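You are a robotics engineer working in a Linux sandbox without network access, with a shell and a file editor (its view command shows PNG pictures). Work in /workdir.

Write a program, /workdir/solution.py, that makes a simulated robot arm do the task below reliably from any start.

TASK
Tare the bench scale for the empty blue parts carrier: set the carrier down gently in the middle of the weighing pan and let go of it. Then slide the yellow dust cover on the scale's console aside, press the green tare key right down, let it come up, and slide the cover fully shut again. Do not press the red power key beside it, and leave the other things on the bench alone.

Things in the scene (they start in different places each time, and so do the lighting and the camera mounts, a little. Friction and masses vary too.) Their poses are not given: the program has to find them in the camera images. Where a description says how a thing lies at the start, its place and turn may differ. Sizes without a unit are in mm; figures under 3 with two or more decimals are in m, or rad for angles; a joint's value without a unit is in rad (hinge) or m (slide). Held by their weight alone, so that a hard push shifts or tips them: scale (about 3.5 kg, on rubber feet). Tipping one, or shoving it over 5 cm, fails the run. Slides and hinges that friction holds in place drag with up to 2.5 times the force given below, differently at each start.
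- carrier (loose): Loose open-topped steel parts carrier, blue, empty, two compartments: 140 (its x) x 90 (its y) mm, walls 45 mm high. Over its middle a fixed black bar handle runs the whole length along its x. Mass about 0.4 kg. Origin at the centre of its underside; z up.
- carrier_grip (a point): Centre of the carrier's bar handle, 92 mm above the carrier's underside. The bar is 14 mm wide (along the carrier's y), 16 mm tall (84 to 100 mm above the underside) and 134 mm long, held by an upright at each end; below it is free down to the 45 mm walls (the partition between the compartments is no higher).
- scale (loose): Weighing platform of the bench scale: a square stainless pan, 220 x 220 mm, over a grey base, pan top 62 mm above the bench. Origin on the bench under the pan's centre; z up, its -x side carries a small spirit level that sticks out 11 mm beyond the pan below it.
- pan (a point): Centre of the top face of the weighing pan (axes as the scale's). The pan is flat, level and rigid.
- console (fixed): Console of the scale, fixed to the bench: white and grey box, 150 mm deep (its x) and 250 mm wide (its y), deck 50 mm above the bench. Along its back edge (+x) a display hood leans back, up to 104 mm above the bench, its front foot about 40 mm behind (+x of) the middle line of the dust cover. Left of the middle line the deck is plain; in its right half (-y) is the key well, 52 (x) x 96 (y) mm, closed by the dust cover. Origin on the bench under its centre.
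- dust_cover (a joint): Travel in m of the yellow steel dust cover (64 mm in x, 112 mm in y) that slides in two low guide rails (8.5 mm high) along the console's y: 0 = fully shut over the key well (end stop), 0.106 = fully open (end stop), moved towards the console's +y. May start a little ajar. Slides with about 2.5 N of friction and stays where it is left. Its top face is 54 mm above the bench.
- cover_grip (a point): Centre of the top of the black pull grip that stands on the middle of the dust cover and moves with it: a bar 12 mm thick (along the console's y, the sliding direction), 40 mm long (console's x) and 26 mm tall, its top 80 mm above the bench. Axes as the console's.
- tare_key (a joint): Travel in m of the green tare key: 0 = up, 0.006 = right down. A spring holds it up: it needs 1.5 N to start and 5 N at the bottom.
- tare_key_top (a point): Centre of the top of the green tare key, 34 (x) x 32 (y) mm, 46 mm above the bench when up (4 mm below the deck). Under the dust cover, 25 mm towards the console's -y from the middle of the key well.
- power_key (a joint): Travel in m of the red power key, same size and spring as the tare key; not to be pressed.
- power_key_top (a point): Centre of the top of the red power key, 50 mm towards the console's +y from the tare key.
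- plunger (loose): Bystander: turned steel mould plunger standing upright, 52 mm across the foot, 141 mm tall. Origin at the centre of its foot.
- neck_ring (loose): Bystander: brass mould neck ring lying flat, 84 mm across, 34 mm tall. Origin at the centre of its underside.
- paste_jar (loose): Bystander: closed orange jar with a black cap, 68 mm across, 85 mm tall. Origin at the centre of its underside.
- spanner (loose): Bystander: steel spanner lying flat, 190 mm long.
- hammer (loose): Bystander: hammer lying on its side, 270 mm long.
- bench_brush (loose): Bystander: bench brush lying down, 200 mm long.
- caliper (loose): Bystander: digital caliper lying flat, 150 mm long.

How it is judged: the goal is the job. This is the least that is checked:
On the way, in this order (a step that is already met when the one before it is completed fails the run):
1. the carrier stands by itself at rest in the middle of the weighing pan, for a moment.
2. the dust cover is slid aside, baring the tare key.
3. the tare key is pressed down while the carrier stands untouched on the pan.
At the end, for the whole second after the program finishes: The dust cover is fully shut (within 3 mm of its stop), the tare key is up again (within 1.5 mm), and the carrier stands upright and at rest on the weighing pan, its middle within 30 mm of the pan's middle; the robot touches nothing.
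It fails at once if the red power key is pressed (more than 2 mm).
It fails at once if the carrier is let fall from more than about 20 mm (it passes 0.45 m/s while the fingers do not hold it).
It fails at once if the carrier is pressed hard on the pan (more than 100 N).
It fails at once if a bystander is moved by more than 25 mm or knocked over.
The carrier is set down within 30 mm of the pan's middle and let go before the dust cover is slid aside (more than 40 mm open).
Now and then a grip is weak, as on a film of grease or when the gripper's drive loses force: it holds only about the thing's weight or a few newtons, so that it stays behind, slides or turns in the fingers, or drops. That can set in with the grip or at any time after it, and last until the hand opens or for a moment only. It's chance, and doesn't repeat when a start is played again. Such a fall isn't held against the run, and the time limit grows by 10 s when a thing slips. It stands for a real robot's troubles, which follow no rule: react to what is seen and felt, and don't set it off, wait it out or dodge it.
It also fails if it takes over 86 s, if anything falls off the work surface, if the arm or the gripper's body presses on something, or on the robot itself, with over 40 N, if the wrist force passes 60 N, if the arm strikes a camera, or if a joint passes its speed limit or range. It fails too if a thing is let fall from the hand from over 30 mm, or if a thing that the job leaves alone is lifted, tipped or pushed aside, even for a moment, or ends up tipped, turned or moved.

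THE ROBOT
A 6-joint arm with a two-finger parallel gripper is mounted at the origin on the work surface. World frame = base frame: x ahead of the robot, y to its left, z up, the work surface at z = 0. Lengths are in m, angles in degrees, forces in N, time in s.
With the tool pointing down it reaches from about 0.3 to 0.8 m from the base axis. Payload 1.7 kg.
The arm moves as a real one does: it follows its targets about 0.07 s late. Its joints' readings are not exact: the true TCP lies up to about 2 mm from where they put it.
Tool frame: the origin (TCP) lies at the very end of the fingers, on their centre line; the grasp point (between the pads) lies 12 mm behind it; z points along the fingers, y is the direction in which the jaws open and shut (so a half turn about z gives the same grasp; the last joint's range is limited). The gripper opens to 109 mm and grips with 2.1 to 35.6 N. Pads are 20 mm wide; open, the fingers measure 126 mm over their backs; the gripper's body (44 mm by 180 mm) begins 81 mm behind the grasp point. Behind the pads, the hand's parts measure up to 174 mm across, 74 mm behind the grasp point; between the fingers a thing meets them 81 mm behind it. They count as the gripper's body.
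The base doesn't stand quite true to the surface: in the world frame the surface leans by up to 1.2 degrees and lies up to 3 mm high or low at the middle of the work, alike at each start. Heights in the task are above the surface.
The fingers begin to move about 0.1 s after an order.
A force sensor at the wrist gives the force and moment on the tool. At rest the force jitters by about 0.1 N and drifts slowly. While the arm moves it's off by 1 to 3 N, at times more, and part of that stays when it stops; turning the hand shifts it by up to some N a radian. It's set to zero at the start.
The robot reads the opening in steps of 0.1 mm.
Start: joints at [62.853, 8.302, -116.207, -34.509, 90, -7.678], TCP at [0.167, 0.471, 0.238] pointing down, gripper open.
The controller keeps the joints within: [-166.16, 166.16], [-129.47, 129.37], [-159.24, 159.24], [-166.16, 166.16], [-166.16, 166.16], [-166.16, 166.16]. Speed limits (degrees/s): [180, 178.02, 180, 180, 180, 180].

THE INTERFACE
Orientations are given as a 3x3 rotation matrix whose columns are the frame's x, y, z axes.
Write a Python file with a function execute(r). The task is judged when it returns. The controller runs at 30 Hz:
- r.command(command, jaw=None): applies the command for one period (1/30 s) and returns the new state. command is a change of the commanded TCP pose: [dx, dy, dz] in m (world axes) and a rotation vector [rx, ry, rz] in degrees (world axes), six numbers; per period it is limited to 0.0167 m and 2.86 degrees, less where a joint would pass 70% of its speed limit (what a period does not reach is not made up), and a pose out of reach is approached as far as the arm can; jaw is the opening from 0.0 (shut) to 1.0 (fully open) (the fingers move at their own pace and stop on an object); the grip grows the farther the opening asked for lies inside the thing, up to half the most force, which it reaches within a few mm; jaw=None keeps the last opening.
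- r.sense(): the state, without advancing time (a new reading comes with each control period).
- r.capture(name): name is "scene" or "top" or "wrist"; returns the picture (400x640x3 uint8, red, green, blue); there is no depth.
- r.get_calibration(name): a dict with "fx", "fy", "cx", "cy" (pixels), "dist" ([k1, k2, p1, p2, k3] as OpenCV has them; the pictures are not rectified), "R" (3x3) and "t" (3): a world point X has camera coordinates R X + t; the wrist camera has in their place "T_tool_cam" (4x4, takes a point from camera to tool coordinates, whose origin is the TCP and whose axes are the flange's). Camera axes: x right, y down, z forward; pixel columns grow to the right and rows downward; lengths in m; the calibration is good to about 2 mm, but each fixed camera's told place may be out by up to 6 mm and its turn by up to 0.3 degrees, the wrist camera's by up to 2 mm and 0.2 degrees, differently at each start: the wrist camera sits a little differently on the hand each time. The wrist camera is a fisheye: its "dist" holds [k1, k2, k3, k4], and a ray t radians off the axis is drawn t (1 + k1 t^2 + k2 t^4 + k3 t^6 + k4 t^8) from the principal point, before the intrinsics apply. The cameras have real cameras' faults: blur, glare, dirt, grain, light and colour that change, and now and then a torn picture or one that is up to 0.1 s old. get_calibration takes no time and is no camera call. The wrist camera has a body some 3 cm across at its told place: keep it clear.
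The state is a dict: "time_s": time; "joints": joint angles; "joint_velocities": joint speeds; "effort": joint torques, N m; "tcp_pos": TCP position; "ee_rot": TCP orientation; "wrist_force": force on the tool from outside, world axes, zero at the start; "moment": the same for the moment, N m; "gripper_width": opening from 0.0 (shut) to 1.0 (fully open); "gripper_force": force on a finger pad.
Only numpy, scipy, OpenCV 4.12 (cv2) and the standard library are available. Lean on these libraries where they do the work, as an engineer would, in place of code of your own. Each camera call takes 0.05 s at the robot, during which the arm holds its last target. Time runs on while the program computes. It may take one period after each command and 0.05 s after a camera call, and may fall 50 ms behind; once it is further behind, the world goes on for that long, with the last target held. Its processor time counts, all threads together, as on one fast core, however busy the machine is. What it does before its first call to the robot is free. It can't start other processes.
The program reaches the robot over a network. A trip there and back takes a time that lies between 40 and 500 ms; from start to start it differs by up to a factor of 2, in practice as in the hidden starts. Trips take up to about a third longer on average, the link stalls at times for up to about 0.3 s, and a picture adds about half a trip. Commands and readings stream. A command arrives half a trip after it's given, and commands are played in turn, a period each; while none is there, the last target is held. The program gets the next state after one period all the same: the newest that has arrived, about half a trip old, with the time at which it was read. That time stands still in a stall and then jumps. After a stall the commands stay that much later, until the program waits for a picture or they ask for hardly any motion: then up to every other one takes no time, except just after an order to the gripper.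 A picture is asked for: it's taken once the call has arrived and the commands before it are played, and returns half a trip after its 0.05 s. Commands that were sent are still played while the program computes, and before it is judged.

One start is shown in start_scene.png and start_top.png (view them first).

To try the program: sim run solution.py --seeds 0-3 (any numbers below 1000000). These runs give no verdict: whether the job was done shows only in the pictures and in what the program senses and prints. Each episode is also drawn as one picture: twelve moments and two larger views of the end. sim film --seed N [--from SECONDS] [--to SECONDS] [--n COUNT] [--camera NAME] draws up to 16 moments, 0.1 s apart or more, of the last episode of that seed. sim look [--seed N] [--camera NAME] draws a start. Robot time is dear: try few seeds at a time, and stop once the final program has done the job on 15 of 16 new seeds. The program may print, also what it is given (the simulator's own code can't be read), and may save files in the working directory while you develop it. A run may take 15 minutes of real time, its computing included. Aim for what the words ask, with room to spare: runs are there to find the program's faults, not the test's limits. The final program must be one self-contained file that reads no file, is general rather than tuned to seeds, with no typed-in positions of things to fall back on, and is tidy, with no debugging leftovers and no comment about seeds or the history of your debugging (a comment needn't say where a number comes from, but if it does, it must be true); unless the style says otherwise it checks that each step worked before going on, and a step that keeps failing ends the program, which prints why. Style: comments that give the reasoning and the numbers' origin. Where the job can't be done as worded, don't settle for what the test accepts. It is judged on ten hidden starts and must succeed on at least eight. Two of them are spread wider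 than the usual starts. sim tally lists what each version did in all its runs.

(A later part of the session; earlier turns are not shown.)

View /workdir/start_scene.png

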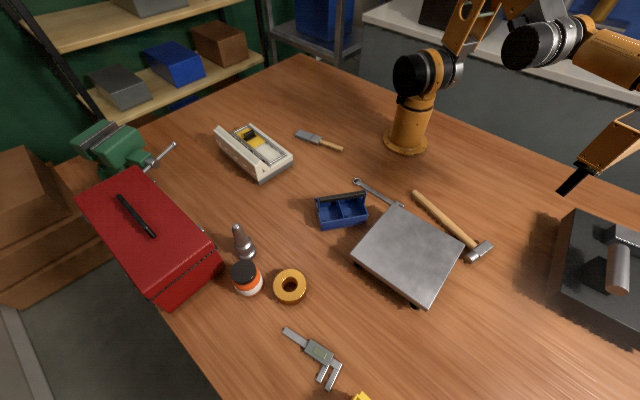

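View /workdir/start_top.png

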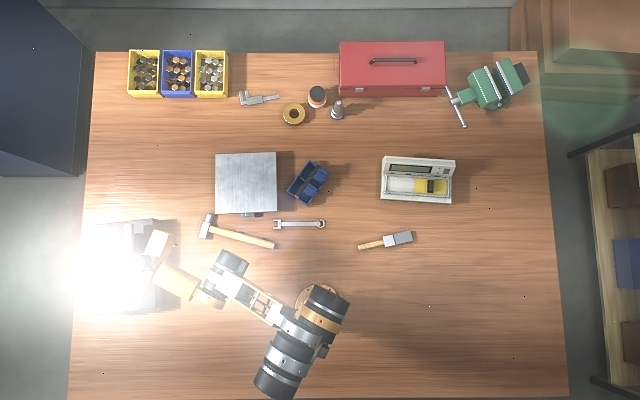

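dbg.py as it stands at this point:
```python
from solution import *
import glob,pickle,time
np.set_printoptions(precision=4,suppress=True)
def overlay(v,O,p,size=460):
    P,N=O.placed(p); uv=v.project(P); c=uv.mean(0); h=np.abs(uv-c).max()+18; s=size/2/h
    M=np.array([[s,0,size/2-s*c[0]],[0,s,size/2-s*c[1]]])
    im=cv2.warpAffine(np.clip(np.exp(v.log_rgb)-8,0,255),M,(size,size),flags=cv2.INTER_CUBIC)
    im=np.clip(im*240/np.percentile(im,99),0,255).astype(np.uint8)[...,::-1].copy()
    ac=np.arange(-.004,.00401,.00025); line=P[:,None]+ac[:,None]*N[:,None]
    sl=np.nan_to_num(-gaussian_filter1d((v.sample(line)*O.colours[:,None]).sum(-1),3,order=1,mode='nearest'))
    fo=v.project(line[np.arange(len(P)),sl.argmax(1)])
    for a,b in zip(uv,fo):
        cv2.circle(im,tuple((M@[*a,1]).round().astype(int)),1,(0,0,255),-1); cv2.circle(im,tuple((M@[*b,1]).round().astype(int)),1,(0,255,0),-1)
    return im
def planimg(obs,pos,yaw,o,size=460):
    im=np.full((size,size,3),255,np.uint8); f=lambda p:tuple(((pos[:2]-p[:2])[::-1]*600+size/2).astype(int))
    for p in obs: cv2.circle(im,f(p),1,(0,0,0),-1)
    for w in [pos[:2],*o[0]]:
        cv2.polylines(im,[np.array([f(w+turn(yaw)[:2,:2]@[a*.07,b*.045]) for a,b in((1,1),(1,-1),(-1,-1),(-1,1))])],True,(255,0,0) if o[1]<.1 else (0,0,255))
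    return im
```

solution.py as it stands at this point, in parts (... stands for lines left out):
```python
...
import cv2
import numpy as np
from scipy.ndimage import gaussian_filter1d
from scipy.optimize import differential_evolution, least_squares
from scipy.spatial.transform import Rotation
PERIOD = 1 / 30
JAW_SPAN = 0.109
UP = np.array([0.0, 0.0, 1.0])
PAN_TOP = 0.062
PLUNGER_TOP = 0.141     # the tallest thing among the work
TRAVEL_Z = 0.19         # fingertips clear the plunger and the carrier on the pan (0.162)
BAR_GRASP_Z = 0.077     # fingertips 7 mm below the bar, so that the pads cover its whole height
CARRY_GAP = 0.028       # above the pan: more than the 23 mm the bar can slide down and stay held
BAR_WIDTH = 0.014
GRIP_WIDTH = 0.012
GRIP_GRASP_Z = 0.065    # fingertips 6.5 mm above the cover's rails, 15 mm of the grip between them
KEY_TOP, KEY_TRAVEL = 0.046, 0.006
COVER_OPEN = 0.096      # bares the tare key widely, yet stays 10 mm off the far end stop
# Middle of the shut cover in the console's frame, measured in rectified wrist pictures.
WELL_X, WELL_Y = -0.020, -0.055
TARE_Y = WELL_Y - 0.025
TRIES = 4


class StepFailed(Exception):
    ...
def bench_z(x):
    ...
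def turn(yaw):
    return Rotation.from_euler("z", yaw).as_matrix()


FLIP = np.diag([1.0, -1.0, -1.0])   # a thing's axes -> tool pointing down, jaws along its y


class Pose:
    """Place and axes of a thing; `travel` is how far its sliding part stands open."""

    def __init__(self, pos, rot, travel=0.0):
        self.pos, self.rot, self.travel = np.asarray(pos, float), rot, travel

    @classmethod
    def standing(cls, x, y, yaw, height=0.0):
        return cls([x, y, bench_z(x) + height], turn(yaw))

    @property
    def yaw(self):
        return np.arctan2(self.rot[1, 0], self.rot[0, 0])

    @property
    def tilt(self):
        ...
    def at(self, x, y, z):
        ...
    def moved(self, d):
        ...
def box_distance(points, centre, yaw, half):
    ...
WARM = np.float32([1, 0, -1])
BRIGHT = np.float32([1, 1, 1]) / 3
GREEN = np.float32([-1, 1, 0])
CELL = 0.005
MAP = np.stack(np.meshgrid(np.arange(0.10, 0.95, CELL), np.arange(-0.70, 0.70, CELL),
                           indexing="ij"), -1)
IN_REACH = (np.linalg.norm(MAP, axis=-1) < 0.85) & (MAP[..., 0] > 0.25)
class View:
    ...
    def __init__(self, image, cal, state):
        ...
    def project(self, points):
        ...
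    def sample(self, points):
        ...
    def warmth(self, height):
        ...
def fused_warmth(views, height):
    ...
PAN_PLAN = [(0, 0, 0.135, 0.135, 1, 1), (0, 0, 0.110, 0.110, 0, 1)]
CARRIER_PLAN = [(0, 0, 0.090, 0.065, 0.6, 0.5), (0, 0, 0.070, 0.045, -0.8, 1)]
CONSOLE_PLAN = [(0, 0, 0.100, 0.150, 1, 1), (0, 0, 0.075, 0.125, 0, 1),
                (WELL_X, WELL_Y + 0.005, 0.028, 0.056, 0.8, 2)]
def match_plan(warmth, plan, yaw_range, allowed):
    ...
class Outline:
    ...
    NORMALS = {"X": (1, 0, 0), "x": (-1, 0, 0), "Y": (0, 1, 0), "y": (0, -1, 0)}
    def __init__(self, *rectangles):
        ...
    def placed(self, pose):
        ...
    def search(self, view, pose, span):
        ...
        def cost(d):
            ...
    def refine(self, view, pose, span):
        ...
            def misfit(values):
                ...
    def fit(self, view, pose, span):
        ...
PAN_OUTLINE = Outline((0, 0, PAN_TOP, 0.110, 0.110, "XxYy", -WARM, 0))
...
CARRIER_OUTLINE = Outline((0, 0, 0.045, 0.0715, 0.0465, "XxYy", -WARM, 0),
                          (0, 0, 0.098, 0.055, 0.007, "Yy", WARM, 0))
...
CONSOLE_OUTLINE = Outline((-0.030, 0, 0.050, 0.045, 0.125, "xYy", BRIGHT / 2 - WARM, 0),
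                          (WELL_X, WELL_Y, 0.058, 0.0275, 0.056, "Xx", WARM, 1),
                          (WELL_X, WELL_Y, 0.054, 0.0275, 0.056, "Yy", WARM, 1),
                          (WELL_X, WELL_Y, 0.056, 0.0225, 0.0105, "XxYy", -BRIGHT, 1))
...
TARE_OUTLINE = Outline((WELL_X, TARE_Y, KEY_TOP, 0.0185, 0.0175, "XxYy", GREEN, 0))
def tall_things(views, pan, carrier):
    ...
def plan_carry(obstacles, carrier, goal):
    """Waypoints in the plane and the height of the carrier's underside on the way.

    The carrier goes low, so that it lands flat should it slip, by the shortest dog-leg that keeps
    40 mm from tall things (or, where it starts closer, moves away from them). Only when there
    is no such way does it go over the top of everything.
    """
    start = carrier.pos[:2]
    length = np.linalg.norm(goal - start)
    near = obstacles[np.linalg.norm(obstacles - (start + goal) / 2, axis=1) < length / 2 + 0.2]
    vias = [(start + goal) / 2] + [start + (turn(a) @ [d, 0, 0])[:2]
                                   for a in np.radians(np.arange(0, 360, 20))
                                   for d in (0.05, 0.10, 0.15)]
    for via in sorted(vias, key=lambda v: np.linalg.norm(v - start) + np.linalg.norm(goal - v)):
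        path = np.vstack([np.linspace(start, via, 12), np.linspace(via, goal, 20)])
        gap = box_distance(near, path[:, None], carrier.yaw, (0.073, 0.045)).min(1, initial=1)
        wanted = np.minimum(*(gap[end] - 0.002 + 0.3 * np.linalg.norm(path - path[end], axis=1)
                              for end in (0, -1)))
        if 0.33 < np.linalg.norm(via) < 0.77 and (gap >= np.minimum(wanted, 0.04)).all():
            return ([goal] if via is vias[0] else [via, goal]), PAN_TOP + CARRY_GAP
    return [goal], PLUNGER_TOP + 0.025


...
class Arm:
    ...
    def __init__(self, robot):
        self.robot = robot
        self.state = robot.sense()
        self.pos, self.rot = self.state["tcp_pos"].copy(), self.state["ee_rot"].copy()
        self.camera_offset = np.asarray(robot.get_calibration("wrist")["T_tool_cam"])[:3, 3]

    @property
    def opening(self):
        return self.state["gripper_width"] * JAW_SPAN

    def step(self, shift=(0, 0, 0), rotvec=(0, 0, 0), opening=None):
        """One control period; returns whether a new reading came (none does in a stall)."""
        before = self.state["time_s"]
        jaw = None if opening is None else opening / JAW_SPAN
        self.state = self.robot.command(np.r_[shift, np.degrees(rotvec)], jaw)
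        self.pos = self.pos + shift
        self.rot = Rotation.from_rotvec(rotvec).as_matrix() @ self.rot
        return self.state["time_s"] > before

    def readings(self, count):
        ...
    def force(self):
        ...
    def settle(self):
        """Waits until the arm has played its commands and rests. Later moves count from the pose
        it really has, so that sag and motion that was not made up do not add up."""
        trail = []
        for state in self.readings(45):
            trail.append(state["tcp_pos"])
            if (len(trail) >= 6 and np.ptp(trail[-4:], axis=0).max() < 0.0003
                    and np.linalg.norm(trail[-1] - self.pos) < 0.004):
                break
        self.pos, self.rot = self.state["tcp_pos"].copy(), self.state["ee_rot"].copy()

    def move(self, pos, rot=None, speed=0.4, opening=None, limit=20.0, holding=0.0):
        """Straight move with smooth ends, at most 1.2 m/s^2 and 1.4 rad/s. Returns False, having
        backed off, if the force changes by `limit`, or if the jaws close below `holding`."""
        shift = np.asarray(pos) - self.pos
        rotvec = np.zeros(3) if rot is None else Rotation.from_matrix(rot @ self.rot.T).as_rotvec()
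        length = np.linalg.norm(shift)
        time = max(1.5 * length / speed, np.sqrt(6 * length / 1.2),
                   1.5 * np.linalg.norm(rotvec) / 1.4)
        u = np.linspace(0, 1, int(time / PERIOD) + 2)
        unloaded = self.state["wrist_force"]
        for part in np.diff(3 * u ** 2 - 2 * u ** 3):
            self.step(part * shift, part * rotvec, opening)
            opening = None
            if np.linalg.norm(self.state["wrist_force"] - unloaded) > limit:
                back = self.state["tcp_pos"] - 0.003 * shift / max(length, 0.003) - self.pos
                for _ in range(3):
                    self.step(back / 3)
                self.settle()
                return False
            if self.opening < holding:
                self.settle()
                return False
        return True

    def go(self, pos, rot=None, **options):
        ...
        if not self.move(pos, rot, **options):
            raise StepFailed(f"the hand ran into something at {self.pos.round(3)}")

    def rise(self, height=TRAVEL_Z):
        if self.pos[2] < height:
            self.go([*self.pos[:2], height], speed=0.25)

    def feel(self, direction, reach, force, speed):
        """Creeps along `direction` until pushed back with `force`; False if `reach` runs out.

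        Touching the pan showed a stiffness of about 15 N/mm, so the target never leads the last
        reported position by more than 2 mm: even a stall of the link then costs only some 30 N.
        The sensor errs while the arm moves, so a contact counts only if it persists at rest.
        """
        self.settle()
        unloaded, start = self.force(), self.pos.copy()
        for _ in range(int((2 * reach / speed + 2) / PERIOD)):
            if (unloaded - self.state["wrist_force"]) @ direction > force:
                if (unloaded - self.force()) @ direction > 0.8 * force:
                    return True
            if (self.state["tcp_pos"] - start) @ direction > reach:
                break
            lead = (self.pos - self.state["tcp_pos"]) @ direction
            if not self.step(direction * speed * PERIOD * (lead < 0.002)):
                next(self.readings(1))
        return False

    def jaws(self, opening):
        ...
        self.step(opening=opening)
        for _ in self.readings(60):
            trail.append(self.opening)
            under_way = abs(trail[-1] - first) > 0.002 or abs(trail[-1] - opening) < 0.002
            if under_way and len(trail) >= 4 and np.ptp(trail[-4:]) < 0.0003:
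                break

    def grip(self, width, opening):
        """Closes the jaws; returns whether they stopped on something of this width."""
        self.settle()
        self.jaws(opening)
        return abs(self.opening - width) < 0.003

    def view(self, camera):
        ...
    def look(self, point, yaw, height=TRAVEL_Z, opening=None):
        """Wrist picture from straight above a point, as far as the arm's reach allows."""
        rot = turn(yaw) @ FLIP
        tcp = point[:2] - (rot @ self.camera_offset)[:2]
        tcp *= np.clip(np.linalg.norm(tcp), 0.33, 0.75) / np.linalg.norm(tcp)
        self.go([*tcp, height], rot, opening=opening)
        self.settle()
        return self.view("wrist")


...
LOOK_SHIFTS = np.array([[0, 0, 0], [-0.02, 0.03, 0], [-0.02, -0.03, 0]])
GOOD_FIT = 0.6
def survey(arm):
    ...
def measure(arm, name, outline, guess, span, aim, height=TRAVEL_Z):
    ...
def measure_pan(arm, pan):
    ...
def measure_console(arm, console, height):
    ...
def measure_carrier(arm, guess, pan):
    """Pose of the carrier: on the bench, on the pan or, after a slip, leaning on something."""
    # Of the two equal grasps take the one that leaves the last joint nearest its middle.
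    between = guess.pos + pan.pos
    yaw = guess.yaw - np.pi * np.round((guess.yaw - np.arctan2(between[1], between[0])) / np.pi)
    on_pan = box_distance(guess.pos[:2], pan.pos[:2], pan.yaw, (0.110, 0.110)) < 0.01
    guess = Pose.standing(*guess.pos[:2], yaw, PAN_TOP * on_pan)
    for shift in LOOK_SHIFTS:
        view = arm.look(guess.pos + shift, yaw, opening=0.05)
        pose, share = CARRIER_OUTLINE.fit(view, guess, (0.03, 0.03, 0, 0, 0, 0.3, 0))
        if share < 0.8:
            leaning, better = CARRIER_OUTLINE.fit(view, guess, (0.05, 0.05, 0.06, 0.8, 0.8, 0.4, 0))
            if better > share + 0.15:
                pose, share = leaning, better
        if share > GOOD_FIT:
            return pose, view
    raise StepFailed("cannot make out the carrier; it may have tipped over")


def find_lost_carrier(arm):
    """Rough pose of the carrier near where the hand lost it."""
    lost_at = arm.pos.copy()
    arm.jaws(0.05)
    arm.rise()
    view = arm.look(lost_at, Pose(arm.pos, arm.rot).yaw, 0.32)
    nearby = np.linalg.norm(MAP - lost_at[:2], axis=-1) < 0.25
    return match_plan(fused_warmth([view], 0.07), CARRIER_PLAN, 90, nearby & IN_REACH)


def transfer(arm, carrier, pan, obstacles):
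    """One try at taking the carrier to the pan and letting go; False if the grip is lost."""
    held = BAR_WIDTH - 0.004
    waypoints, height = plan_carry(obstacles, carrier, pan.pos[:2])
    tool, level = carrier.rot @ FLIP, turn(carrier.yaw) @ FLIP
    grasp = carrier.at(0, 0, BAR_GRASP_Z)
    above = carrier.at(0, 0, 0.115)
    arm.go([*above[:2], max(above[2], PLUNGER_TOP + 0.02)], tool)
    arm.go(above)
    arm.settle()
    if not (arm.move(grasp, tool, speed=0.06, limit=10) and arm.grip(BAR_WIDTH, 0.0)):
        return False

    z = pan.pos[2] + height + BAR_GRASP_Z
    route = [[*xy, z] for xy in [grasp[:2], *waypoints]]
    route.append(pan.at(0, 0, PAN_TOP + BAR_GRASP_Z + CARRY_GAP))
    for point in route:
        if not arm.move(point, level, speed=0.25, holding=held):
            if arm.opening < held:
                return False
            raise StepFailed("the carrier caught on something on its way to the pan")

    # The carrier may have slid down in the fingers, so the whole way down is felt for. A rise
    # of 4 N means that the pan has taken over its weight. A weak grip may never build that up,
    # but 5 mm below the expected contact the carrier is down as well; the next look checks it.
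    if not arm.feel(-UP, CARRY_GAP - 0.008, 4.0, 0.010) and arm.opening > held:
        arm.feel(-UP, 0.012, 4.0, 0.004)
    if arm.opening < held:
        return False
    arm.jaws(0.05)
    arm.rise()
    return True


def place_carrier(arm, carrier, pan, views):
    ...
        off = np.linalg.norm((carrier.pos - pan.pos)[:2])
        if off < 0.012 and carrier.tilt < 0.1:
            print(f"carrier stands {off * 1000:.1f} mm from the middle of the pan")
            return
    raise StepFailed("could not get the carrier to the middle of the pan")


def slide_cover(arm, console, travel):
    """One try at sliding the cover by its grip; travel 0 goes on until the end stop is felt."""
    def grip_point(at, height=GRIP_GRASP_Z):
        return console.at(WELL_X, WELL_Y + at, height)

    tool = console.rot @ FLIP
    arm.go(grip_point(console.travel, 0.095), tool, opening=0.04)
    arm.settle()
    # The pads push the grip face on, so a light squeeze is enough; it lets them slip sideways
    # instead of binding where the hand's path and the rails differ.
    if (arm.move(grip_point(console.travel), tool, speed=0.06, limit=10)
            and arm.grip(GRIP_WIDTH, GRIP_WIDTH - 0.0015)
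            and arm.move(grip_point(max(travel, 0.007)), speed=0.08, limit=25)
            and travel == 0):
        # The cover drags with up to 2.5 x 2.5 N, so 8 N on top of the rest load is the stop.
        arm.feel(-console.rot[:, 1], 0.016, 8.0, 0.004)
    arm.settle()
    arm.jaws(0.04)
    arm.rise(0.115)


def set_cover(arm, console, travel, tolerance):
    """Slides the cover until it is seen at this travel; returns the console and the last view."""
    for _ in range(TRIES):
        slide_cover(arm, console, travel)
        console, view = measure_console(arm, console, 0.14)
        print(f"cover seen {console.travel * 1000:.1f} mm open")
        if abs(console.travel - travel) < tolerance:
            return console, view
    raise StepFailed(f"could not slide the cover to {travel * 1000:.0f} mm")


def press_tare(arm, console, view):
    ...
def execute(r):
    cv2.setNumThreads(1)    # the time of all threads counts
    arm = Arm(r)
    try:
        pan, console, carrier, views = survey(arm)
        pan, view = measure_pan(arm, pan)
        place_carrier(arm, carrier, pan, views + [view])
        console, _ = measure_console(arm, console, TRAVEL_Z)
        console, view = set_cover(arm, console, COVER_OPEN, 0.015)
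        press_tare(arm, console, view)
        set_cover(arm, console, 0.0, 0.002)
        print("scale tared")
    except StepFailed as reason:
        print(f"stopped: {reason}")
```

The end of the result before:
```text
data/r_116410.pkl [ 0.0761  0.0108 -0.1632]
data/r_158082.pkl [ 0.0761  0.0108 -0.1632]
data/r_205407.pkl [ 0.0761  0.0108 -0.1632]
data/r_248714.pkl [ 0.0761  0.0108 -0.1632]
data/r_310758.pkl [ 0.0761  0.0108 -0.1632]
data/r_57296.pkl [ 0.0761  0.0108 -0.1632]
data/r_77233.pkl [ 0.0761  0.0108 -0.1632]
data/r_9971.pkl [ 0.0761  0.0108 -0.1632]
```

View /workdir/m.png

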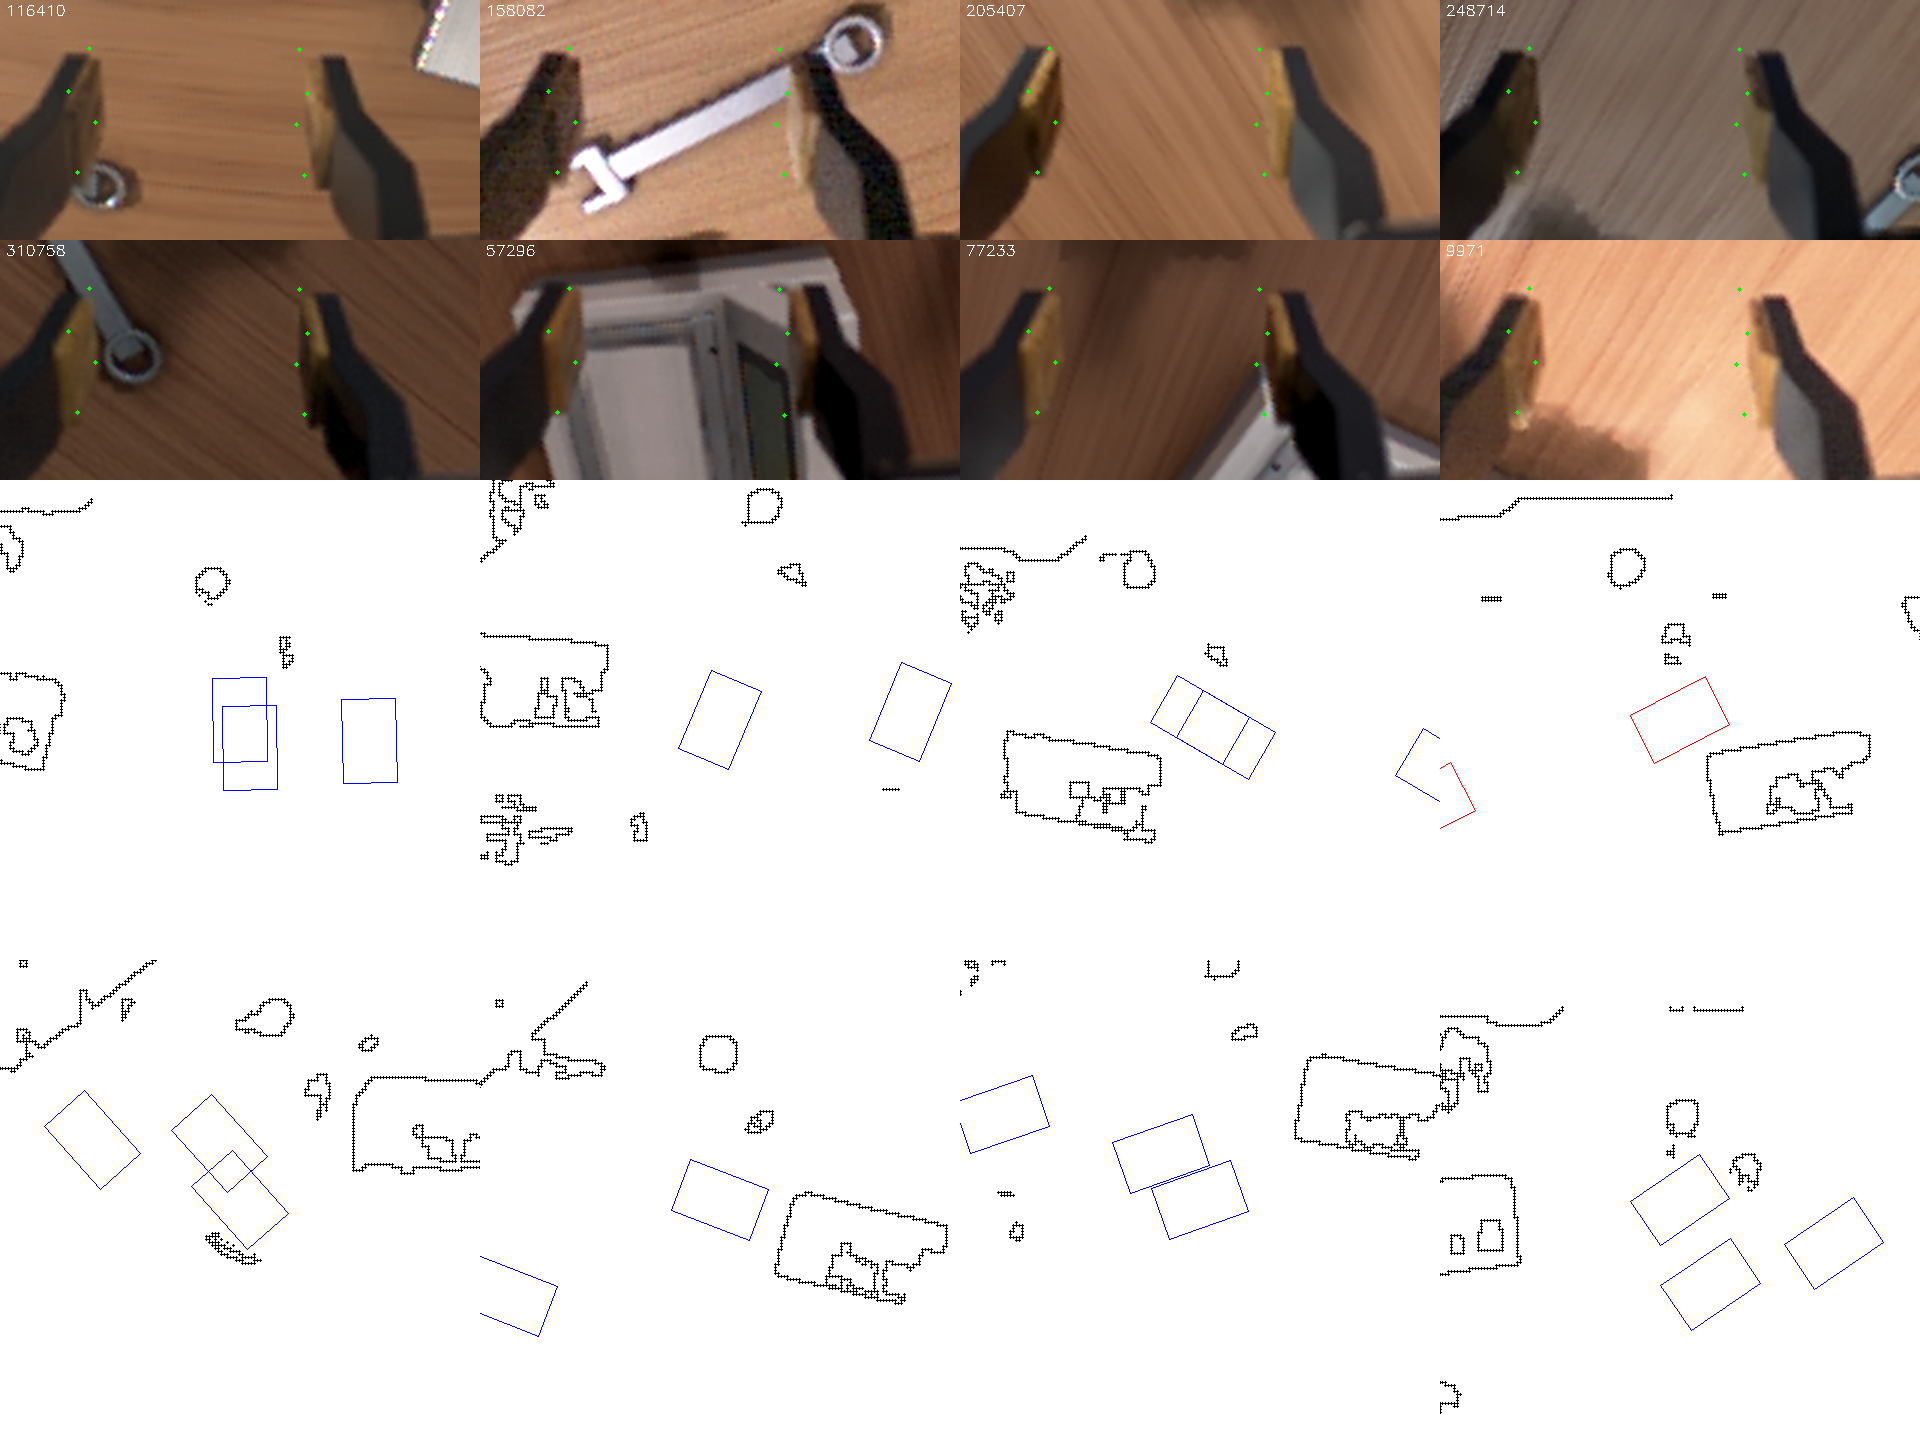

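```bash
cd /workdir; python3 - <<'E'
import pickle,numpy as np
d=pickle.load(open('data/r_248714.pkl','rb')); o=d['plan'][0]; print(o[np.linalg.norm(o-[.45,.2],axis=1)<.17].round(3).tolist())
s=open('solution.py').read()
def rep(a,b):
    global s
    assert s.count(a)==1,a
    s=s.replace(a,b)
a=s.index('def slide_cover'); b=s.index('def set_cover')
s=s[:a]+'''def slide_cover(arm, console, travel):
    """One try at sliding the cover by its grip; travel 0 goes on until the end stop is felt.

    The jaws straddle the grip and the trailing pad pushes it. Clamping it would tie the stiff
    arm to the rails, and any mismatch between their lines would make it bind.
    """
    play = 0.010    # on each side of the grip: twice the camera's and the joints' errors
    lead = play * np.sign(travel - console.travel)

    def hand_at(y, height=GRIP_GRASP_Z):
        return console.at(WELL_X, WELL_Y + y, height)

    tool = console.rot @ FLIP
    arm.go(hand_at(console.travel, 0.095), tool, opening=GRIP_WIDTH + 2 * play)
    arm.settle()
    if arm.move(hand_at(console.travel), tool, speed=0.06, limit=10):
        short_of_stop = min(0.011, console.travel + 0.005)
        if arm.move(hand_at(max(travel, short_of_stop) + lead), speed=0.08) and travel == 0:
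            # The cover drags with up to 2.5 x 2.5 N, so 8 N on top of the rest load is the stop.
            arm.feel(-console.rot[:, 1], 0.020, 8.0, 0.005)
        arm.go(arm.pos - 0.6 * lead * console.rot[:, 1], limit=50)   # the pad leaves the grip
    arm.rise(0.115)


'''+s[b:]
rep('''    # Of the two equal grasps take the one that leaves the last joint nearest its middle.
    between = guess.pos + pan.pos
    yaw = guess.yaw - np.pi * np.round((guess.yaw - np.arctan2(between[1], between[0])) / np.pi)
''','''    # Of the two equal grasps take the one that needs less turning, provided that the last joint
    # (bearing less yaw) stays well inside its 2.9 rad both here and over the pan.
    bearings = np.array([np.arctan2(p[1], p[0]) for p in (guess.pos, pan.pos)])
    yaw = min(guess.yaw + np.pi * np.arange(-1, 2),
              key=lambda a: (max(np.abs(bearings - a).max(), 2.1), abs(a - arm.yaw)))
''')
rep('''    def step(self,''','''    @property
    def yaw(self):
        return np.arctan2(self.rot[1, 0], self.rot[0, 0])

    def step(self,''')
rep("Pose(arm.pos, arm.rot).yaw","arm.yaw")
rep('''        self.go([*tcp, height], rot, opening=opening)
''','''        if abs(yaw - self.yaw) > 2.8:   # the shorter way round may cross the last joint's limit
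            self.go(self.pos, turn((yaw + self.yaw) / 2) @ FLIP)
        self.go([*tcp, height], rot, opening=opening)
''')
rep('''                break
        self.pos, self.rot = self.state''','''                break
        if np.linalg.norm(trail[-1] - self.pos) > 0.05:
            raise StepFailed(f"the arm cannot reach {self.pos.round(3)}")
        self.pos, self.rot = self.state''')
rep('''    def grip(self, width, opening):''','''    def grip(self, width):''')
rep('''        self.jaws(opening)
        return abs''','''        self.jaws(0.0)
        return abs''')
rep("arm.grip(BAR_WIDTH, 0.0)","arm.grip(BAR_WIDTH)")
rep("COVER_OPEN = 0.096      # bares the tare key widely, yet stays 10 mm off","COVER_OPEN = 0.098      # bares the tare key widely, yet stays 8 mm off")
rep("COVER_OPEN, 0.015","COVER_OPEN, 0.02")
open('solution.py','w').write(s)
E
cat solution.py rec.py > dev.py; sim run dev.py --seeds 3,4,5,7
```

```text
[]
seed 3: ran (58.4 s, 0.63 s of it while the program computed)
  peaks (forces smoothed over 0.04 s; joint_speed as a share of its limit): {'wrist_N': 16.97, 'joint_speed': 0.43}
  printed:
    key 77233
    4.9 PAN_OUT [ 0.5658  0.3555 -0.0018] d [ 0.8 -4.5  0. ] yaw 2.0 tilt 0.0 q 0.0 share 1.00
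    6.7 CARRIER [0.4188 0.022  0.0007] d [-1.2 -3.   0. ] yaw -71.3 tilt 0.0 q 0.0 share 0.85
    plan ([array([0.4954, 0.0863]), array([0.5658, 0.3555])], 0.09)
    18.1 feel False 4.6s went 20.5 F0 [-0.4 -1.1 -4.7] F [-0.7 -1.3 -4.4] w [13.9 17.8]
    20.7 feel True 2.6s went 6.1 F0 [-0.1 -1.  -4.2] F [-1.8 -1.9  3.6] w [14.  17.8]
    23.1 CARRIER [0.5637 0.3549 0.0602] d [-2.1 -0.6  0. ] yaw -71.5 tilt 0.0 q 0.0 share 0.76
    23.3 CARRIER [0.5627 0.354  0.0607] d [-3.1 -1.4  0.5] yaw -71.5 tilt 1.5 q 0.0 share 0.92
    carrier stands 3.5 mm from the middle of the pan
    26.5 CONSOLE [ 0.5638 -0.2747 -0.0019] d [-6.2 -4.7  0. ] yaw -9.7 tilt 0.0 q 8.6 share 1.00
    32.6 CONSOLE [ 0.5641 -0.2755 -0.0019] d [ 0.3 -0.8  0. ] yaw -10.5 tilt 0.0 q 95.1 share 0.89
    cover seen 95.1 mm open
    32.6 TARE_OU [ 0.5654 -0.2734 -0.0019] d [1.3 2.1 0. ] yaw -10.5 tilt 0.0 q 95.1 share 1.00
    38.8 feel True 4.0s went 12.5 F0 [ 0.  -0.8 -0.5] F [-8.5  4.3 12.8] w [0.5 6.3]
    tare key went 5.5 mm down and came back with 2.7 N
    55.0 feel False 10.3s went 7.3 F0 [ 3.6  3.8 -3.3] F [-0.2 11.5  3.1] w [32.1  6. ]
    57.1 CONSOLE [ 0.5637 -0.2742 -0.0019] d [-0.3  1.3  0. ] yaw -9.8 tilt 0.0 q -0.0 share 1.00
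    cover seen -0.0 mm open
    scale tared
seed 4: ran (61.16 s, 0.62 s of it while the program computed)
  peaks (forces smoothed over 0.04 s; joint_speed as a share of its limit): {'wrist_N': 22.66, 'joint_speed': 0.47}
  printed:
    key 205407
    5.2 PAN_OUT [ 0.5496 -0.3901 -0.0015] d [-0.4 -0.1  0. ] yaw -12.4 tilt 0.0 q 0.0 share 0.98
    7.2 CARRIER [ 0.6384  0.0197 -0.003 ] d [ 3.4 -0.3  0. ] yaw 59.9 tilt 0.0 q 0.0 share 0.97
    plan ([array([ 0.6134, -0.0236]), array([ 0.5496, -0.3901])], 0.09)
    the carrier is not in the hand: looking for it
    15.8 CARRIER [ 0.6355  0.0194 -0.003 ] d [ 0.5 -0.6  0. ] yaw 59.7 tilt 0.0 q 0.0 share 0.97
    plan ([array([ 0.5496, -0.3901])], 0.16599999999999998)
    29.1 feel False 5.8s went 21.0 F0 [ 0.2  0.4 -4.2] F [ 0.   0.5 -4.2] w [13.9 17.8]
    31.4 feel True 2.2s went 4.6 F0 [-0.3  0.3 -4.2] F [0.2 1.5 2.3] w [14.  17.9]
    33.8 CARRIER [ 0.5534 -0.389   0.0605] d [3.8 1.  0. ] yaw 60.0 tilt 0.0 q 0.0 share 0.89
    carrier stands 4.0 mm from the middle of the pan
    37.0 CONSOLE [ 0.5208  0.2197 -0.001 ] d [ 0.8 -0.3  0. ] yaw -9.5 tilt 0.0 q 7.0 share 1.00
    43.1 CONSOLE [ 0.5208  0.2197 -0.001 ] d [-0. -0.  0.] yaw -9.7 tilt 0.0 q 93.5 share 0.91
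    cover seen 93.5 mm open
    43.1 TARE_OU [ 0.5215  0.222  -0.001 ] d [0.7 2.4 0. ] yaw -9.7 tilt 0.0 q 93.5 share 1.00
    49.8 feel True 4.8s went 13.2 F0 [0.3 1.5 0. ] F [-11.5  -0.2  17.5] w [0.5 8.5]
    tare key went 6.2 mm down and came back with 2.1 N
    57.8 feel True 2.3s went 7.8 F0 [-2.7  5.6 -2. ] F [  4.8  15.9 -10.2] w [32.2  7.4]
    59.8 CONSOLE [ 0.5208  0.2197 -0.001 ] d [-0.   0.1  0. ] yaw -9.5 tilt 0.0 q 0.1 share 1.00
    cover seen 0.1 mm open
    scale tared
seed 5: ran (49.43 s, 0.55 s of it while the program computed)
  peaks (forces smoothed over 0.04 s; joint_speed as a share of its limit): {'wrist_N': 24.11, 'joint_speed': 0.59}
  printed:
    key 57296
    5.2 PAN_OUT [0.4217 0.3451 0.0007] d [ 1.7 -4.9  0. ] yaw -6.6 tilt 0.0 q 0.0 share 1.00
    7.9 CARRIER [ 0.5827 -0.0069 -0.0021] d [2.7 3.1 0. ] yaw 69.0 tilt 0.0 q 0.0 share 0.92
    plan ([array([0.4217, 0.3451])], 0.09)
    17.1 feel False 2.7s went 19.5 F0 [ 0.1 -0.2 -3.2] F [ 0.1  0.  -3. ] w [13.9 17.7]
    19.7 feel True 2.6s went 7.1 F0 [ 0.   0.1 -3.4] F [-1.2 -0.9  4.5] w [14.  17.8]
    22.1 CARRIER [0.426  0.3463 0.0627] d [4.3 1.2 0. ] yaw 68.7 tilt 0.0 q 0.0 share 0.84
    carrier stands 4.5 mm from the middle of the pan
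    24.6 CONSOLE [ 0.4874 -0.2473 -0.0005] d [-2.6 -7.3  0. ] yaw -13.4 tilt 0.0 q 11.9 share 1.00
    30.7 CONSOLE [ 0.4873 -0.2471 -0.0005] d [-0.1  0.2  0. ] yaw -13.7 tilt 0.0 q 93.1 share 0.87
    cover seen 93.1 mm open
    30.7 TARE_OU [ 0.4888 -0.2458 -0.0005] d [1.5 1.3 0. ] yaw -13.7 tilt 0.0 q 93.1 share 1.00
    37.1 feel True 4.2s went 12.6 F0 [ 1.4 -0.7 -0.2] F [-8.6  5.7 14.8] w [0.5 7.4]
    tare key went 5.6 mm down and came back with 4.2 N
    46.0 feel True 2.1s went 7.3 F0 [-0.7  3.4  1.4] F [ 1.3 12.6  8.2] w [32.2  6.5]
    48.1 CONSOLE [ 0.4875 -0.2469 -0.0005] d [0.2 0.2 0. ] yaw -13.4 tilt 0.0 q 0.2 share 1.00
    cover seen 0.2 mm open
    scale tared
seed 7: ran (49.61 s, 0.42 s of it while the program computed)
  peaks (forces smoothed over 0.04 s; joint_speed as a share of its limit): {'wrist_N': 21.49, 'joint_speed': 0.55}
  printed:
    key 248714
    4.8 PAN_OUT [0.4283 0.3387 0.0006] d [-1.7 -6.3  0. ] yaw -8.0 tilt 0.0 q 0.0 share 1.00
    6.8 CARRIER [ 0.5707 -0.085  -0.002 ] d [-4.3  0.   0. ] yaw -62.8 tilt 0.0 q 0.0 share 0.93
    plan ([array([0.4283, 0.3387])], 0.16599999999999998)
    19.3 feel False 4.8s went 20.6 F0 [-1.4 -1.2 -4.9] F [-1.  -1.2 -4.3] w [13.9 17.8]
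    21.8 feel True 2.5s went 5.6 F0 [-1.  -1.2 -4.4] F [-2.4 -2.3  4.3] w [14.  17.8]
    24.0 CARRIER [0.4275 0.3367 0.0626] d [-0.8 -2.   0. ] yaw -62.9 tilt 0.0 q 0.0 share 0.81
    carrier stands 2.1 mm from the middle of the pan
    27.2 CONSOLE [ 0.4568 -0.2777  0.0001] d [ 1.8 -2.7  0. ] yaw 9.2 tilt 0.0 q 7.0 share 1.00
    32.8 CONSOLE [ 0.4573 -0.278   0.0001] d [ 0.5 -0.3  0. ] yaw 8.8 tilt 0.0 q 96.7 share 0.96
    cover seen 96.7 mm open
    32.8 TARE_OU [ 0.4578 -0.2768  0.0001] d [0.4 1.2 0. ] yaw 8.8 tilt 0.0 q 96.7 share 0.88
    38.8 feel True 4.0s went 13.1 F0 [ 0.1 -0.8 -0.1] F [-8.3  5.5 13.6] w [0.5 6.7]
    tare key went 6.1 mm down and came back with 2.3 N
    47.6 feel True 3.0s went 8.9 F0 [1.6 4.4 2.4] F [-5.4 15.3 13. ] w [32.2  8.5]
    stopped: the hand ran into something at [ 0.446 -0.342  0.06 ]
seed 3 drawn, picture: /workdir/pics/film_25_3.png
seed 4 drawn, picture: /workdir/pics/film_25_4.png
seed 5 drawn, picture: /workdir/pics/film_25_5.png
seed 7 drawn, picture: /workdir/pics/film_25_7.png
4 run
```

```bash
cd /workdir; python3 - <<'E'
s=open('solution.py').read()
def rep(a,b):
    global s
    assert s.count(a)==1,a
    s=s.replace(a,b)
rep('''            if np.linalg.norm(self.state["wrist_force"] - unloaded) > limit:
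''','''            force = self.state["wrist_force"]
            if min(np.linalg.norm(force), np.linalg.norm(force - initial)) > limit:
''')
rep('''        unloaded = self.state["wrist_force"]
''','''        initial = self.state["wrist_force"]
''')
rep("if the force changes by `limit`, or","if a new force of `limit` arises, or")
rep("def feel(self, direction, reach, force, speed):","def feel(self, direction, reach, force, speed, max_lead=0.002):")
rep('''        Touching the pan showed a stiffness of about 15 N/mm, so the target never leads the last
        reported position by more than 2 mm: even a stall of the link then costs only some 30 N.
''','''        The target never leads the last reported position by more than `max_lead`. Touching the
        pan showed about 15 N/mm, so with 2 mm even a stall of the link costs only some 30 N.
''')
rep("(lead < 0.002)","(lead < max_lead)")
rep('''so 8 N on top of the rest load is the stop.
            arm.feel(-console.rot[:, 1], 0.020, 8.0, 0.005)''','''so 7 N on top of the rest load is the stop.
            # Sideways the arm was measured at only about 4 N/mm, hence the longer lead.
            arm.feel(-console.rot[:, 1], 0.020, 7.0, 0.005, max_lead=0.0035)''')
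rep("+ lead), speed=0.08) and travel == 0:","+ lead), speed=0.08) and travel == 0:")
rep('''        wanted = np.minimum(*(gap[end] - 0.002 + 0.3 * np.linalg.norm(path - path[end], axis=1)
                              for end in (0, -1)))
''','''        from_ends = np.linalg.norm(path - path[[0, -1], None], axis=-1)
        wanted = (gap[[0, -1], None] - 0.003 + 0.3 * np.maximum(from_ends - 0.04, 0)).min(0)
''')
rep("np.arange(0, 360, 20)","np.arange(0, 360, 10)")
rep('''np.linalg.norm(trail[-1] - self.pos) < 0.004):''','''np.linalg.norm(trail[-1] - self.pos) < 0.0007 * len(trail)):''')
rep('''            trail.append(state["tcp_pos"])
''','''            trail.append(state["tcp_pos"])
            # Resting far from the target may only mean late commands: the farther, the longer
            # the wait.
''')
open('solution.py','w').write(s)
E
python3 - <<'E'
from dbg import *
for f in sorted(glob.glob('data/r_*')):
    ob,p,y,o=pickle.load(open(f,'rb'))['plan']; t=time.process_time(); print(plan_carry(ob,Pose(p,turn(y)),o[0][-1]),time.process_time()-t)
E
cat solution.py rec.py > dev.py; sim run dev.py --seeds 8-13
```

```text
([array([ 0.54  , -0.0544]), array([ 0.5428, -0.238 ])], 0.09) 0.015264636000000054
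([array([ 0.4841, -0.256 ])], 0.09) 0.011428494999999983
([array([ 0.6184, -0.0276]), array([ 0.5496, -0.3901])], 0.09) 0.0026494379999999484
([array([0.4283, 0.3387])], 0.09) 0.00173780900000009
([array([0.5543, 0.1039]), array([0.6114, 0.3251])], 0.09) 0.005992018000000043
([array([0.4217, 0.3451])], 0.09) 0.0015424299999999835
([array([0.483 , 0.0986]), array([0.5658, 0.3555])], 0.09) 0.00332778899999997
([array([ 0.4825, -0.0272]), array([ 0.5511, -0.2325])], 0.09) 0.008854267000000027
seed 8: ran (47.33 s, 0.48 s of it while the program computed)
  peaks (forces smoothed over 0.04 s; joint_speed as a share of its limit): {'wrist_N': 21.45, 'joint_speed': 0.61}
  printed:
    key 249020
    4.9 PAN_OUT [ 0.5159 -0.3363 -0.001 ] d [-4.1 -1.3  0. ] yaw 7.8 tilt 0.0 q 0.0 share 1.00
    7.2 CARRIER [ 0.4839 -0.1133 -0.0005] d [-6.1  1.7  0. ] yaw -70.8 tilt 0.0 q 0.0 share 0.97
    plan ([array([ 0.5159, -0.3363])], 0.09)
    16.1 feel False 3.7s went 20.6 F0 [ 0.6  2.7 -4.3] F [ 0.9  3.3 -4.1] w [13.9 17.8]
    18.5 feel True 2.3s went 4.8 F0 [ 0.9  3.2 -3.8] F [1.3 3.9 3. ] w [14.  17.8]
    20.8 CARRIER [ 0.5147 -0.3392  0.0611] d [-1.1 -2.9  0. ] yaw -71.0 tilt 0.0 q 0.0 share 0.91
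    carrier stands 3.2 mm from the middle of the pan
    23.0 CONSOLE [ 0.5652  0.2459 -0.0019] d [-4.8  0.9  0. ] yaw -3.9 tilt 0.0 q 2.2 share 1.00
    29.3 CONSOLE [ 0.565   0.246  -0.0019] d [-0.2  0.1  0. ] yaw -4.3 tilt 0.0 q 93.6 share 0.95
    cover seen 93.6 mm open
    29.3 TARE_OU [ 0.5654  0.2475 -0.0019] d [0.4 1.5 0. ] yaw -4.3 tilt 0.0 q 93.6 share 1.00
    35.8 feel True 4.6s went 13.2 F0 [-0.5  2.   0. ] F [-10.5   0.   14. ] w [0.5 7. ]
    tare key went 6.2 mm down and came back with 2.4 N
    44.1 feel True 2.6s went 7.9 F0 [ 3.   7.8 -4.6] F [  9.8  16.8 -11.7] w [32.2  7.6]
    46.0 CONSOLE [ 0.5652  0.246  -0.0019] d [0.2 0.  0. ] yaw -3.9 tilt 0.0 q 0.1 share 1.00
    cover seen 0.1 mm open
    scale tared
seed 9: ran (46.73 s, 0.48 s of it while the program computed)
  peaks (forces smoothed over 0.04 s; joint_speed as a share of its limit): {'wrist_N': 22.43, 'joint_speed': 0.33}
  printed:
    key 157688
    4.6 PAN_OUT [ 0.499   0.3003 -0.0007] d [-1.  -4.7  0. ] yaw 7.6 tilt 0.0 q 0.0 share 1.00
    6.5 CARRIER [ 0.5932 -0.0775 -0.0023] d [-1.8 -2.5  0. ] yaw -1.9 tilt 0.0 q 0.0 share 0.97
    plan ([array([0.499 , 0.3003])], 0.09)
    15.3 feel False 2.5s went 19.6 F0 [-1.1 -1.2 -5. ] F [-1.  -0.7 -5.1] w [13.9 17.8]
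    17.3 feel True 1.9s went 4.2 F0 [-0.7 -0.7 -4.8] F [-2.4 -0.3  3.2] w [13.9 17.8]
    19.6 CARRIER [0.5006 0.2961 0.0614] d [ 1.7 -4.2  0. ] yaw -2.3 tilt 0.0 q 0.0 share 0.95
    carrier stands 4.5 mm from the middle of the pan
    22.8 CONSOLE [ 0.5123 -0.355  -0.0009] d [ -2.7 -10.    0. ] yaw 11.9 tilt 0.0 q 12.3 share 1.00
    28.8 CONSOLE [ 0.5126 -0.3552 -0.0009] d [ 0.3 -0.1  0. ] yaw 11.6 tilt 0.0 q 94.2 share 0.91
    cover seen 94.2 mm open
    28.8 TARE_OU [ 0.5131 -0.3529 -0.0009] d [0.5 2.3 0. ] yaw 11.6 tilt 0.0 q 94.2 share 0.96
    34.8 feel True 4.0s went 13.0 F0 [-0.6 -0.7 -0.1] F [-7.1  3.5 12.3] w [0.5 6.2]
    tare key went 6.0 mm down and came back with 2.3 N
    43.3 feel True 2.4s went 7.7 F0 [-1.   4.9  3.6] F [-9.1 15.6 13.2] w [32.2  8.8]
    45.4 CONSOLE [ 0.5122 -0.3548 -0.0009] d [-0.4  0.3  0. ] yaw 11.9 tilt 0.0 q -0.3 share 1.00
    cover seen -0.3 mm open
    scale tared
seed 10: ran (48.94 s, 0.51 s of it while the program computed)
  peaks (forces smoothed over 0.04 s; joint_speed as a share of its limit): {'wrist_N': 25.21, 'joint_speed': 0.39}
  printed:
    key 188225
    5.0 PAN_OUT [ 0.5233 -0.3558 -0.0011] d [-1.7 -0.8  0. ] yaw -10.5 tilt 0.0 q 0.0 share 1.00
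    6.7 CARRIER [ 0.516  -0.0663 -0.001 ] d [-4.  -1.3  0. ] yaw 42.3 tilt 0.0 q 0.0 share 0.96
    plan ([array([ 0.5233, -0.3558])], 0.09)
    16.1 feel False 3.5s went 20.1 F0 [ 0.   0.3 -3.3] F [-0.   0.4 -3.6] w [13.9 17.8]
    18.6 feel True 2.5s went 6.0 F0 [ 0.1  0.1 -3.8] F [-1.1 -0.2  2.6] w [13.9 17.9]
    21.0 CARRIER [ 0.5257 -0.3554  0.0609] d [2.4 0.4 0. ] yaw 42.3 tilt 0.0 q 0.0 share 0.91
    carrier stands 2.5 mm from the middle of the pan
    23.9 CONSOLE [ 0.4845  0.2573 -0.0005] d [-5.5 -2.7  0. ] yaw 9.5 tilt 0.0 q 4.3 share 1.00
    30.2 CONSOLE [ 0.4845  0.2574 -0.0005] d [0.  0.1 0. ] yaw 9.4 tilt 0.0 q 94.8 share 0.94
    cover seen 94.8 mm open
    30.2 TARE_OU [ 0.4847  0.2593 -0.0005] d [0.2 1.9 0. ] yaw 9.4 tilt 0.0 q 94.8 share 1.00
    37.0 feel True 4.5s went 13.5 F0 [ 0.4  0.4 -0.1] F [-12.7  -2.8  17.9] w [0.5 8.7]
    tare key went 6.5 mm down and came back with 2.5 N
    45.6 feel True 2.8s went 9.4 F0 [ 2.2  6.2 -3.7] F [ 5.2 16.1 -8.9] w [32.2  7.2]
    47.6 CONSOLE [ 0.4844  0.2574 -0.0005] d [-0.1 -0.   0. ] yaw 9.7 tilt 0.0 q -0.2 share 0.99
    cover seen -0.2 mm open
    scale tared
seed 11: ran (45.69 s, 0.56 s of it while the program computed)
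  peaks (forces smoothed over 0.04 s; joint_speed as a share of its limit): {'wrist_N': 26.24, 'joint_speed': 0.37}
  printed:
    key 203638
    4.5 PAN_OUT [ 0.4228 -0.271   0.0007] d [-2.2 -1.   0. ] yaw -14.0 tilt 0.0 q 0.0 share 0.96
    6.5 CARRIER [0.4391 0.0831 0.0004] d [-0.9 -1.9  0. ] yaw -8.0 tilt 0.0 q 0.0 share 0.94
    plan ([array([ 0.4228, -0.271 ])], 0.09)
    15.4 feel False 2.7s went 19.8 F0 [-0.7  0.6 -3.5] F [-0.9  0.5 -3.1] w [13.9 17.8]
    17.4 feel True 2.0s went 4.6 F0 [-0.7  0.8 -3.2] F [-1.4  2.1  4.5] w [13.9 17.8]
    19.6 CARRIER [ 0.4249 -0.2753  0.0627] d [ 2.  -4.3  0. ] yaw -8.2 tilt 0.0 q 0.0 share 0.92
    carrier stands 4.8 mm from the middle of the pan
    22.4 CONSOLE [0.4267 0.3721 0.0006] d [-3.3  2.1  0. ] yaw -10.8 tilt 0.0 q 8.5 share 1.00
    28.6 CONSOLE [0.4259 0.3715 0.0006] d [-0.8 -0.6  0. ] yaw -11.1 tilt 0.0 q 91.4 share 0.93
    cover seen 91.4 mm open
    28.6 TARE_OU [0.4268 0.374  0.0006] d [0.9 2.5 0. ] yaw -11.1 tilt 0.0 q 91.4 share 0.96
    34.9 feel True 4.4s went 13.1 F0 [-0.6  0.7  0.4] F [-11.1  -5.5  16.2] w [0.5 8. ]
    tare key went 6.1 mm down and came back with 2.5 N
    42.5 feel True 2.2s went 6.1 F0 [ 3.4  6.3 -6. ] F [ 11.3  16.6 -17. ] w [32.2  8.9]
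    44.4 CONSOLE [0.4264 0.3718 0.0006] d [0.5 0.2 0. ] yaw -10.9 tilt 0.0 q 0.4 share 1.00
    cover seen 0.4 mm open
    scale tared
seed 12: ran (50.27 s, 0.56 s of it while the program computed)
  peaks (forces smoothed over 0.04 s; joint_speed as a share of its limit): {'wrist_N': 20.71, 'joint_speed': 0.42}
  printed:
    key 25265
    4.7 PAN_OUT [0.4437 0.3139 0.0002] d [-6.3 -6.1  0. ] yaw -9.6 tilt 0.0 q 0.0 share 1.00
    7.0 CARRIER [ 0.6321 -0.104  -0.003 ] d [-2.9 -4.   0. ] yaw 28.8 tilt 0.0 q 0.0 share 0.95
    plan ([array([0.4437, 0.3139])], 0.16599999999999998)
    19.5 feel False 4.7s went 20.7 F0 [-0.6  0.1 -4.4] F [-0.2  0.4 -4.3] w [13.9 17.8]
    21.8 feel True 2.3s went 5.0 F0 [-0.3  0.4 -4.2] F [-1.6 -0.5  3.2] w [13.9 17.8]
    24.1 CARRIER [0.4474 0.3126 0.0623] d [ 3.7 -1.3  0. ] yaw 28.8 tilt 0.0 q 0.0 share 0.94
    carrier stands 3.9 mm from the middle of the pan
    26.6 CONSOLE [ 0.4332 -0.2619  0.0004] d [ -6.8 -11.9   0. ] yaw -11.1 tilt 0.0 q 13.6 share 0.95
    32.5 CONSOLE [ 0.4332 -0.2614  0.0004] d [-0.   0.5  0. ] yaw -11.7 tilt 0.0 q 94.6 share 0.74
    cover seen 94.6 mm open
    32.5 TARE_OU [ 0.4349 -0.2606  0.0004] d [1.7 0.9 0. ] yaw -11.7 tilt 0.0 q 94.6 share 1.00
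    39.0 feel True 4.6s went 12.5 F0 [0.3 0.6 0.2] F [-9.6  7.8 16.5] w [0.5 8. ]
    tare key went 5.5 mm down and came back with 2.2 N
    46.8 feel True 2.1s went 7.9 F0 [-1.5  5.7 -1.5] F [-3.4 16.7  7.9] w [32.2  7.5]
    48.9 CONSOLE [ 0.4334 -0.2613  0.0004] d [0.2 0.1 0. ] yaw -11.2 tilt 0.0 q 0.2 share 0.93
    cover seen 0.2 mm open
    scale tared
seed 13: ran (47.86 s, 0.49 s of it while the program computed)
  peaks (forces smoothed over 0.04 s; joint_speed as a share of its limit): {'wrist_N': 21.29, 'joint_speed': 0.55}
  printed:
    key 137876
    4.6 PAN_OUT [ 0.4633  0.2287 -0.    ] d [-1.7 -6.3  0. ] yaw -7.3 tilt 0.0 q 0.0 share 0.98
    7.0 CARRIER [ 0.5914 -0.1224 -0.0022] d [1.4 2.6 0. ] yaw 61.3 tilt 0.0 q 0.0 share 0.90
    plan ([array([ 0.5593, -0.0841]), array([0.4633, 0.2287])], 0.09)
    16.1 feel False 2.7s went 19.5 F0 [-0.   0.3 -2.8] F [ 0.5  0.3 -2.7] w [13.9 17.8]
    18.9 feel True 2.7s went 7.5 F0 [ 0.   0.2 -2.6] F [-1.1 -0.4  5.2] w [14.  17.8]
    21.2 CARRIER [0.4683 0.2288 0.062 ] d [5.  0.1 0. ] yaw 61.3 tilt 0.0 q 0.0 share 0.92
    carrier stands 5.0 mm from the middle of the pan
    24.1 CONSOLE [ 0.5326 -0.3948 -0.0014] d [ -7.4 -14.8   0. ] yaw -14.5 tilt 0.0 q 14.2 share 0.99
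    30.1 CONSOLE [ 0.5329 -0.3951 -0.0014] d [ 0.3 -0.3  0. ] yaw -14.9 tilt 0.0 q 93.5 share 0.90
    cover seen 93.5 mm open
    30.1 TARE_OU [ 0.5342 -0.3938 -0.0014] d [1.3 1.3 0. ] yaw -14.9 tilt 0.0 q 93.5 share 1.00
    36.2 feel True 3.9s went 12.3 F0 [1.3 1.  0.2] F [-6.2  6.9 12.1] w [0.5 6. ]
    tare key went 5.3 mm down and came back with 2.4 N
    44.2 feel True 2.3s went 5.9 F0 [2.4 7.2 1.9] F [-3.6 18.6 10.5] w [32.2  8.1]
    46.5 CONSOLE [ 0.5329 -0.3948 -0.0014] d [-0.1  0.3  0. ] yaw -14.4 tilt 0.0 q 0.8 share 1.00
    cover seen 0.8 mm open
    scale tared
seed 8 drawn, picture: /workdir/pics/film_31_8.png
seed 9 drawn, picture: /workdir/pics/film_31_9.png
seed 10 drawn, picture: /workdir/pics/film_31_10.png
seed 11 drawn, picture: /workdir/pics/film_31_11.png
seed 12 drawn, picture: /workdir/pics/film_31_12.png
seed 13 drawn, picture: /workdir/pics/film_31_13.png
6 run
```

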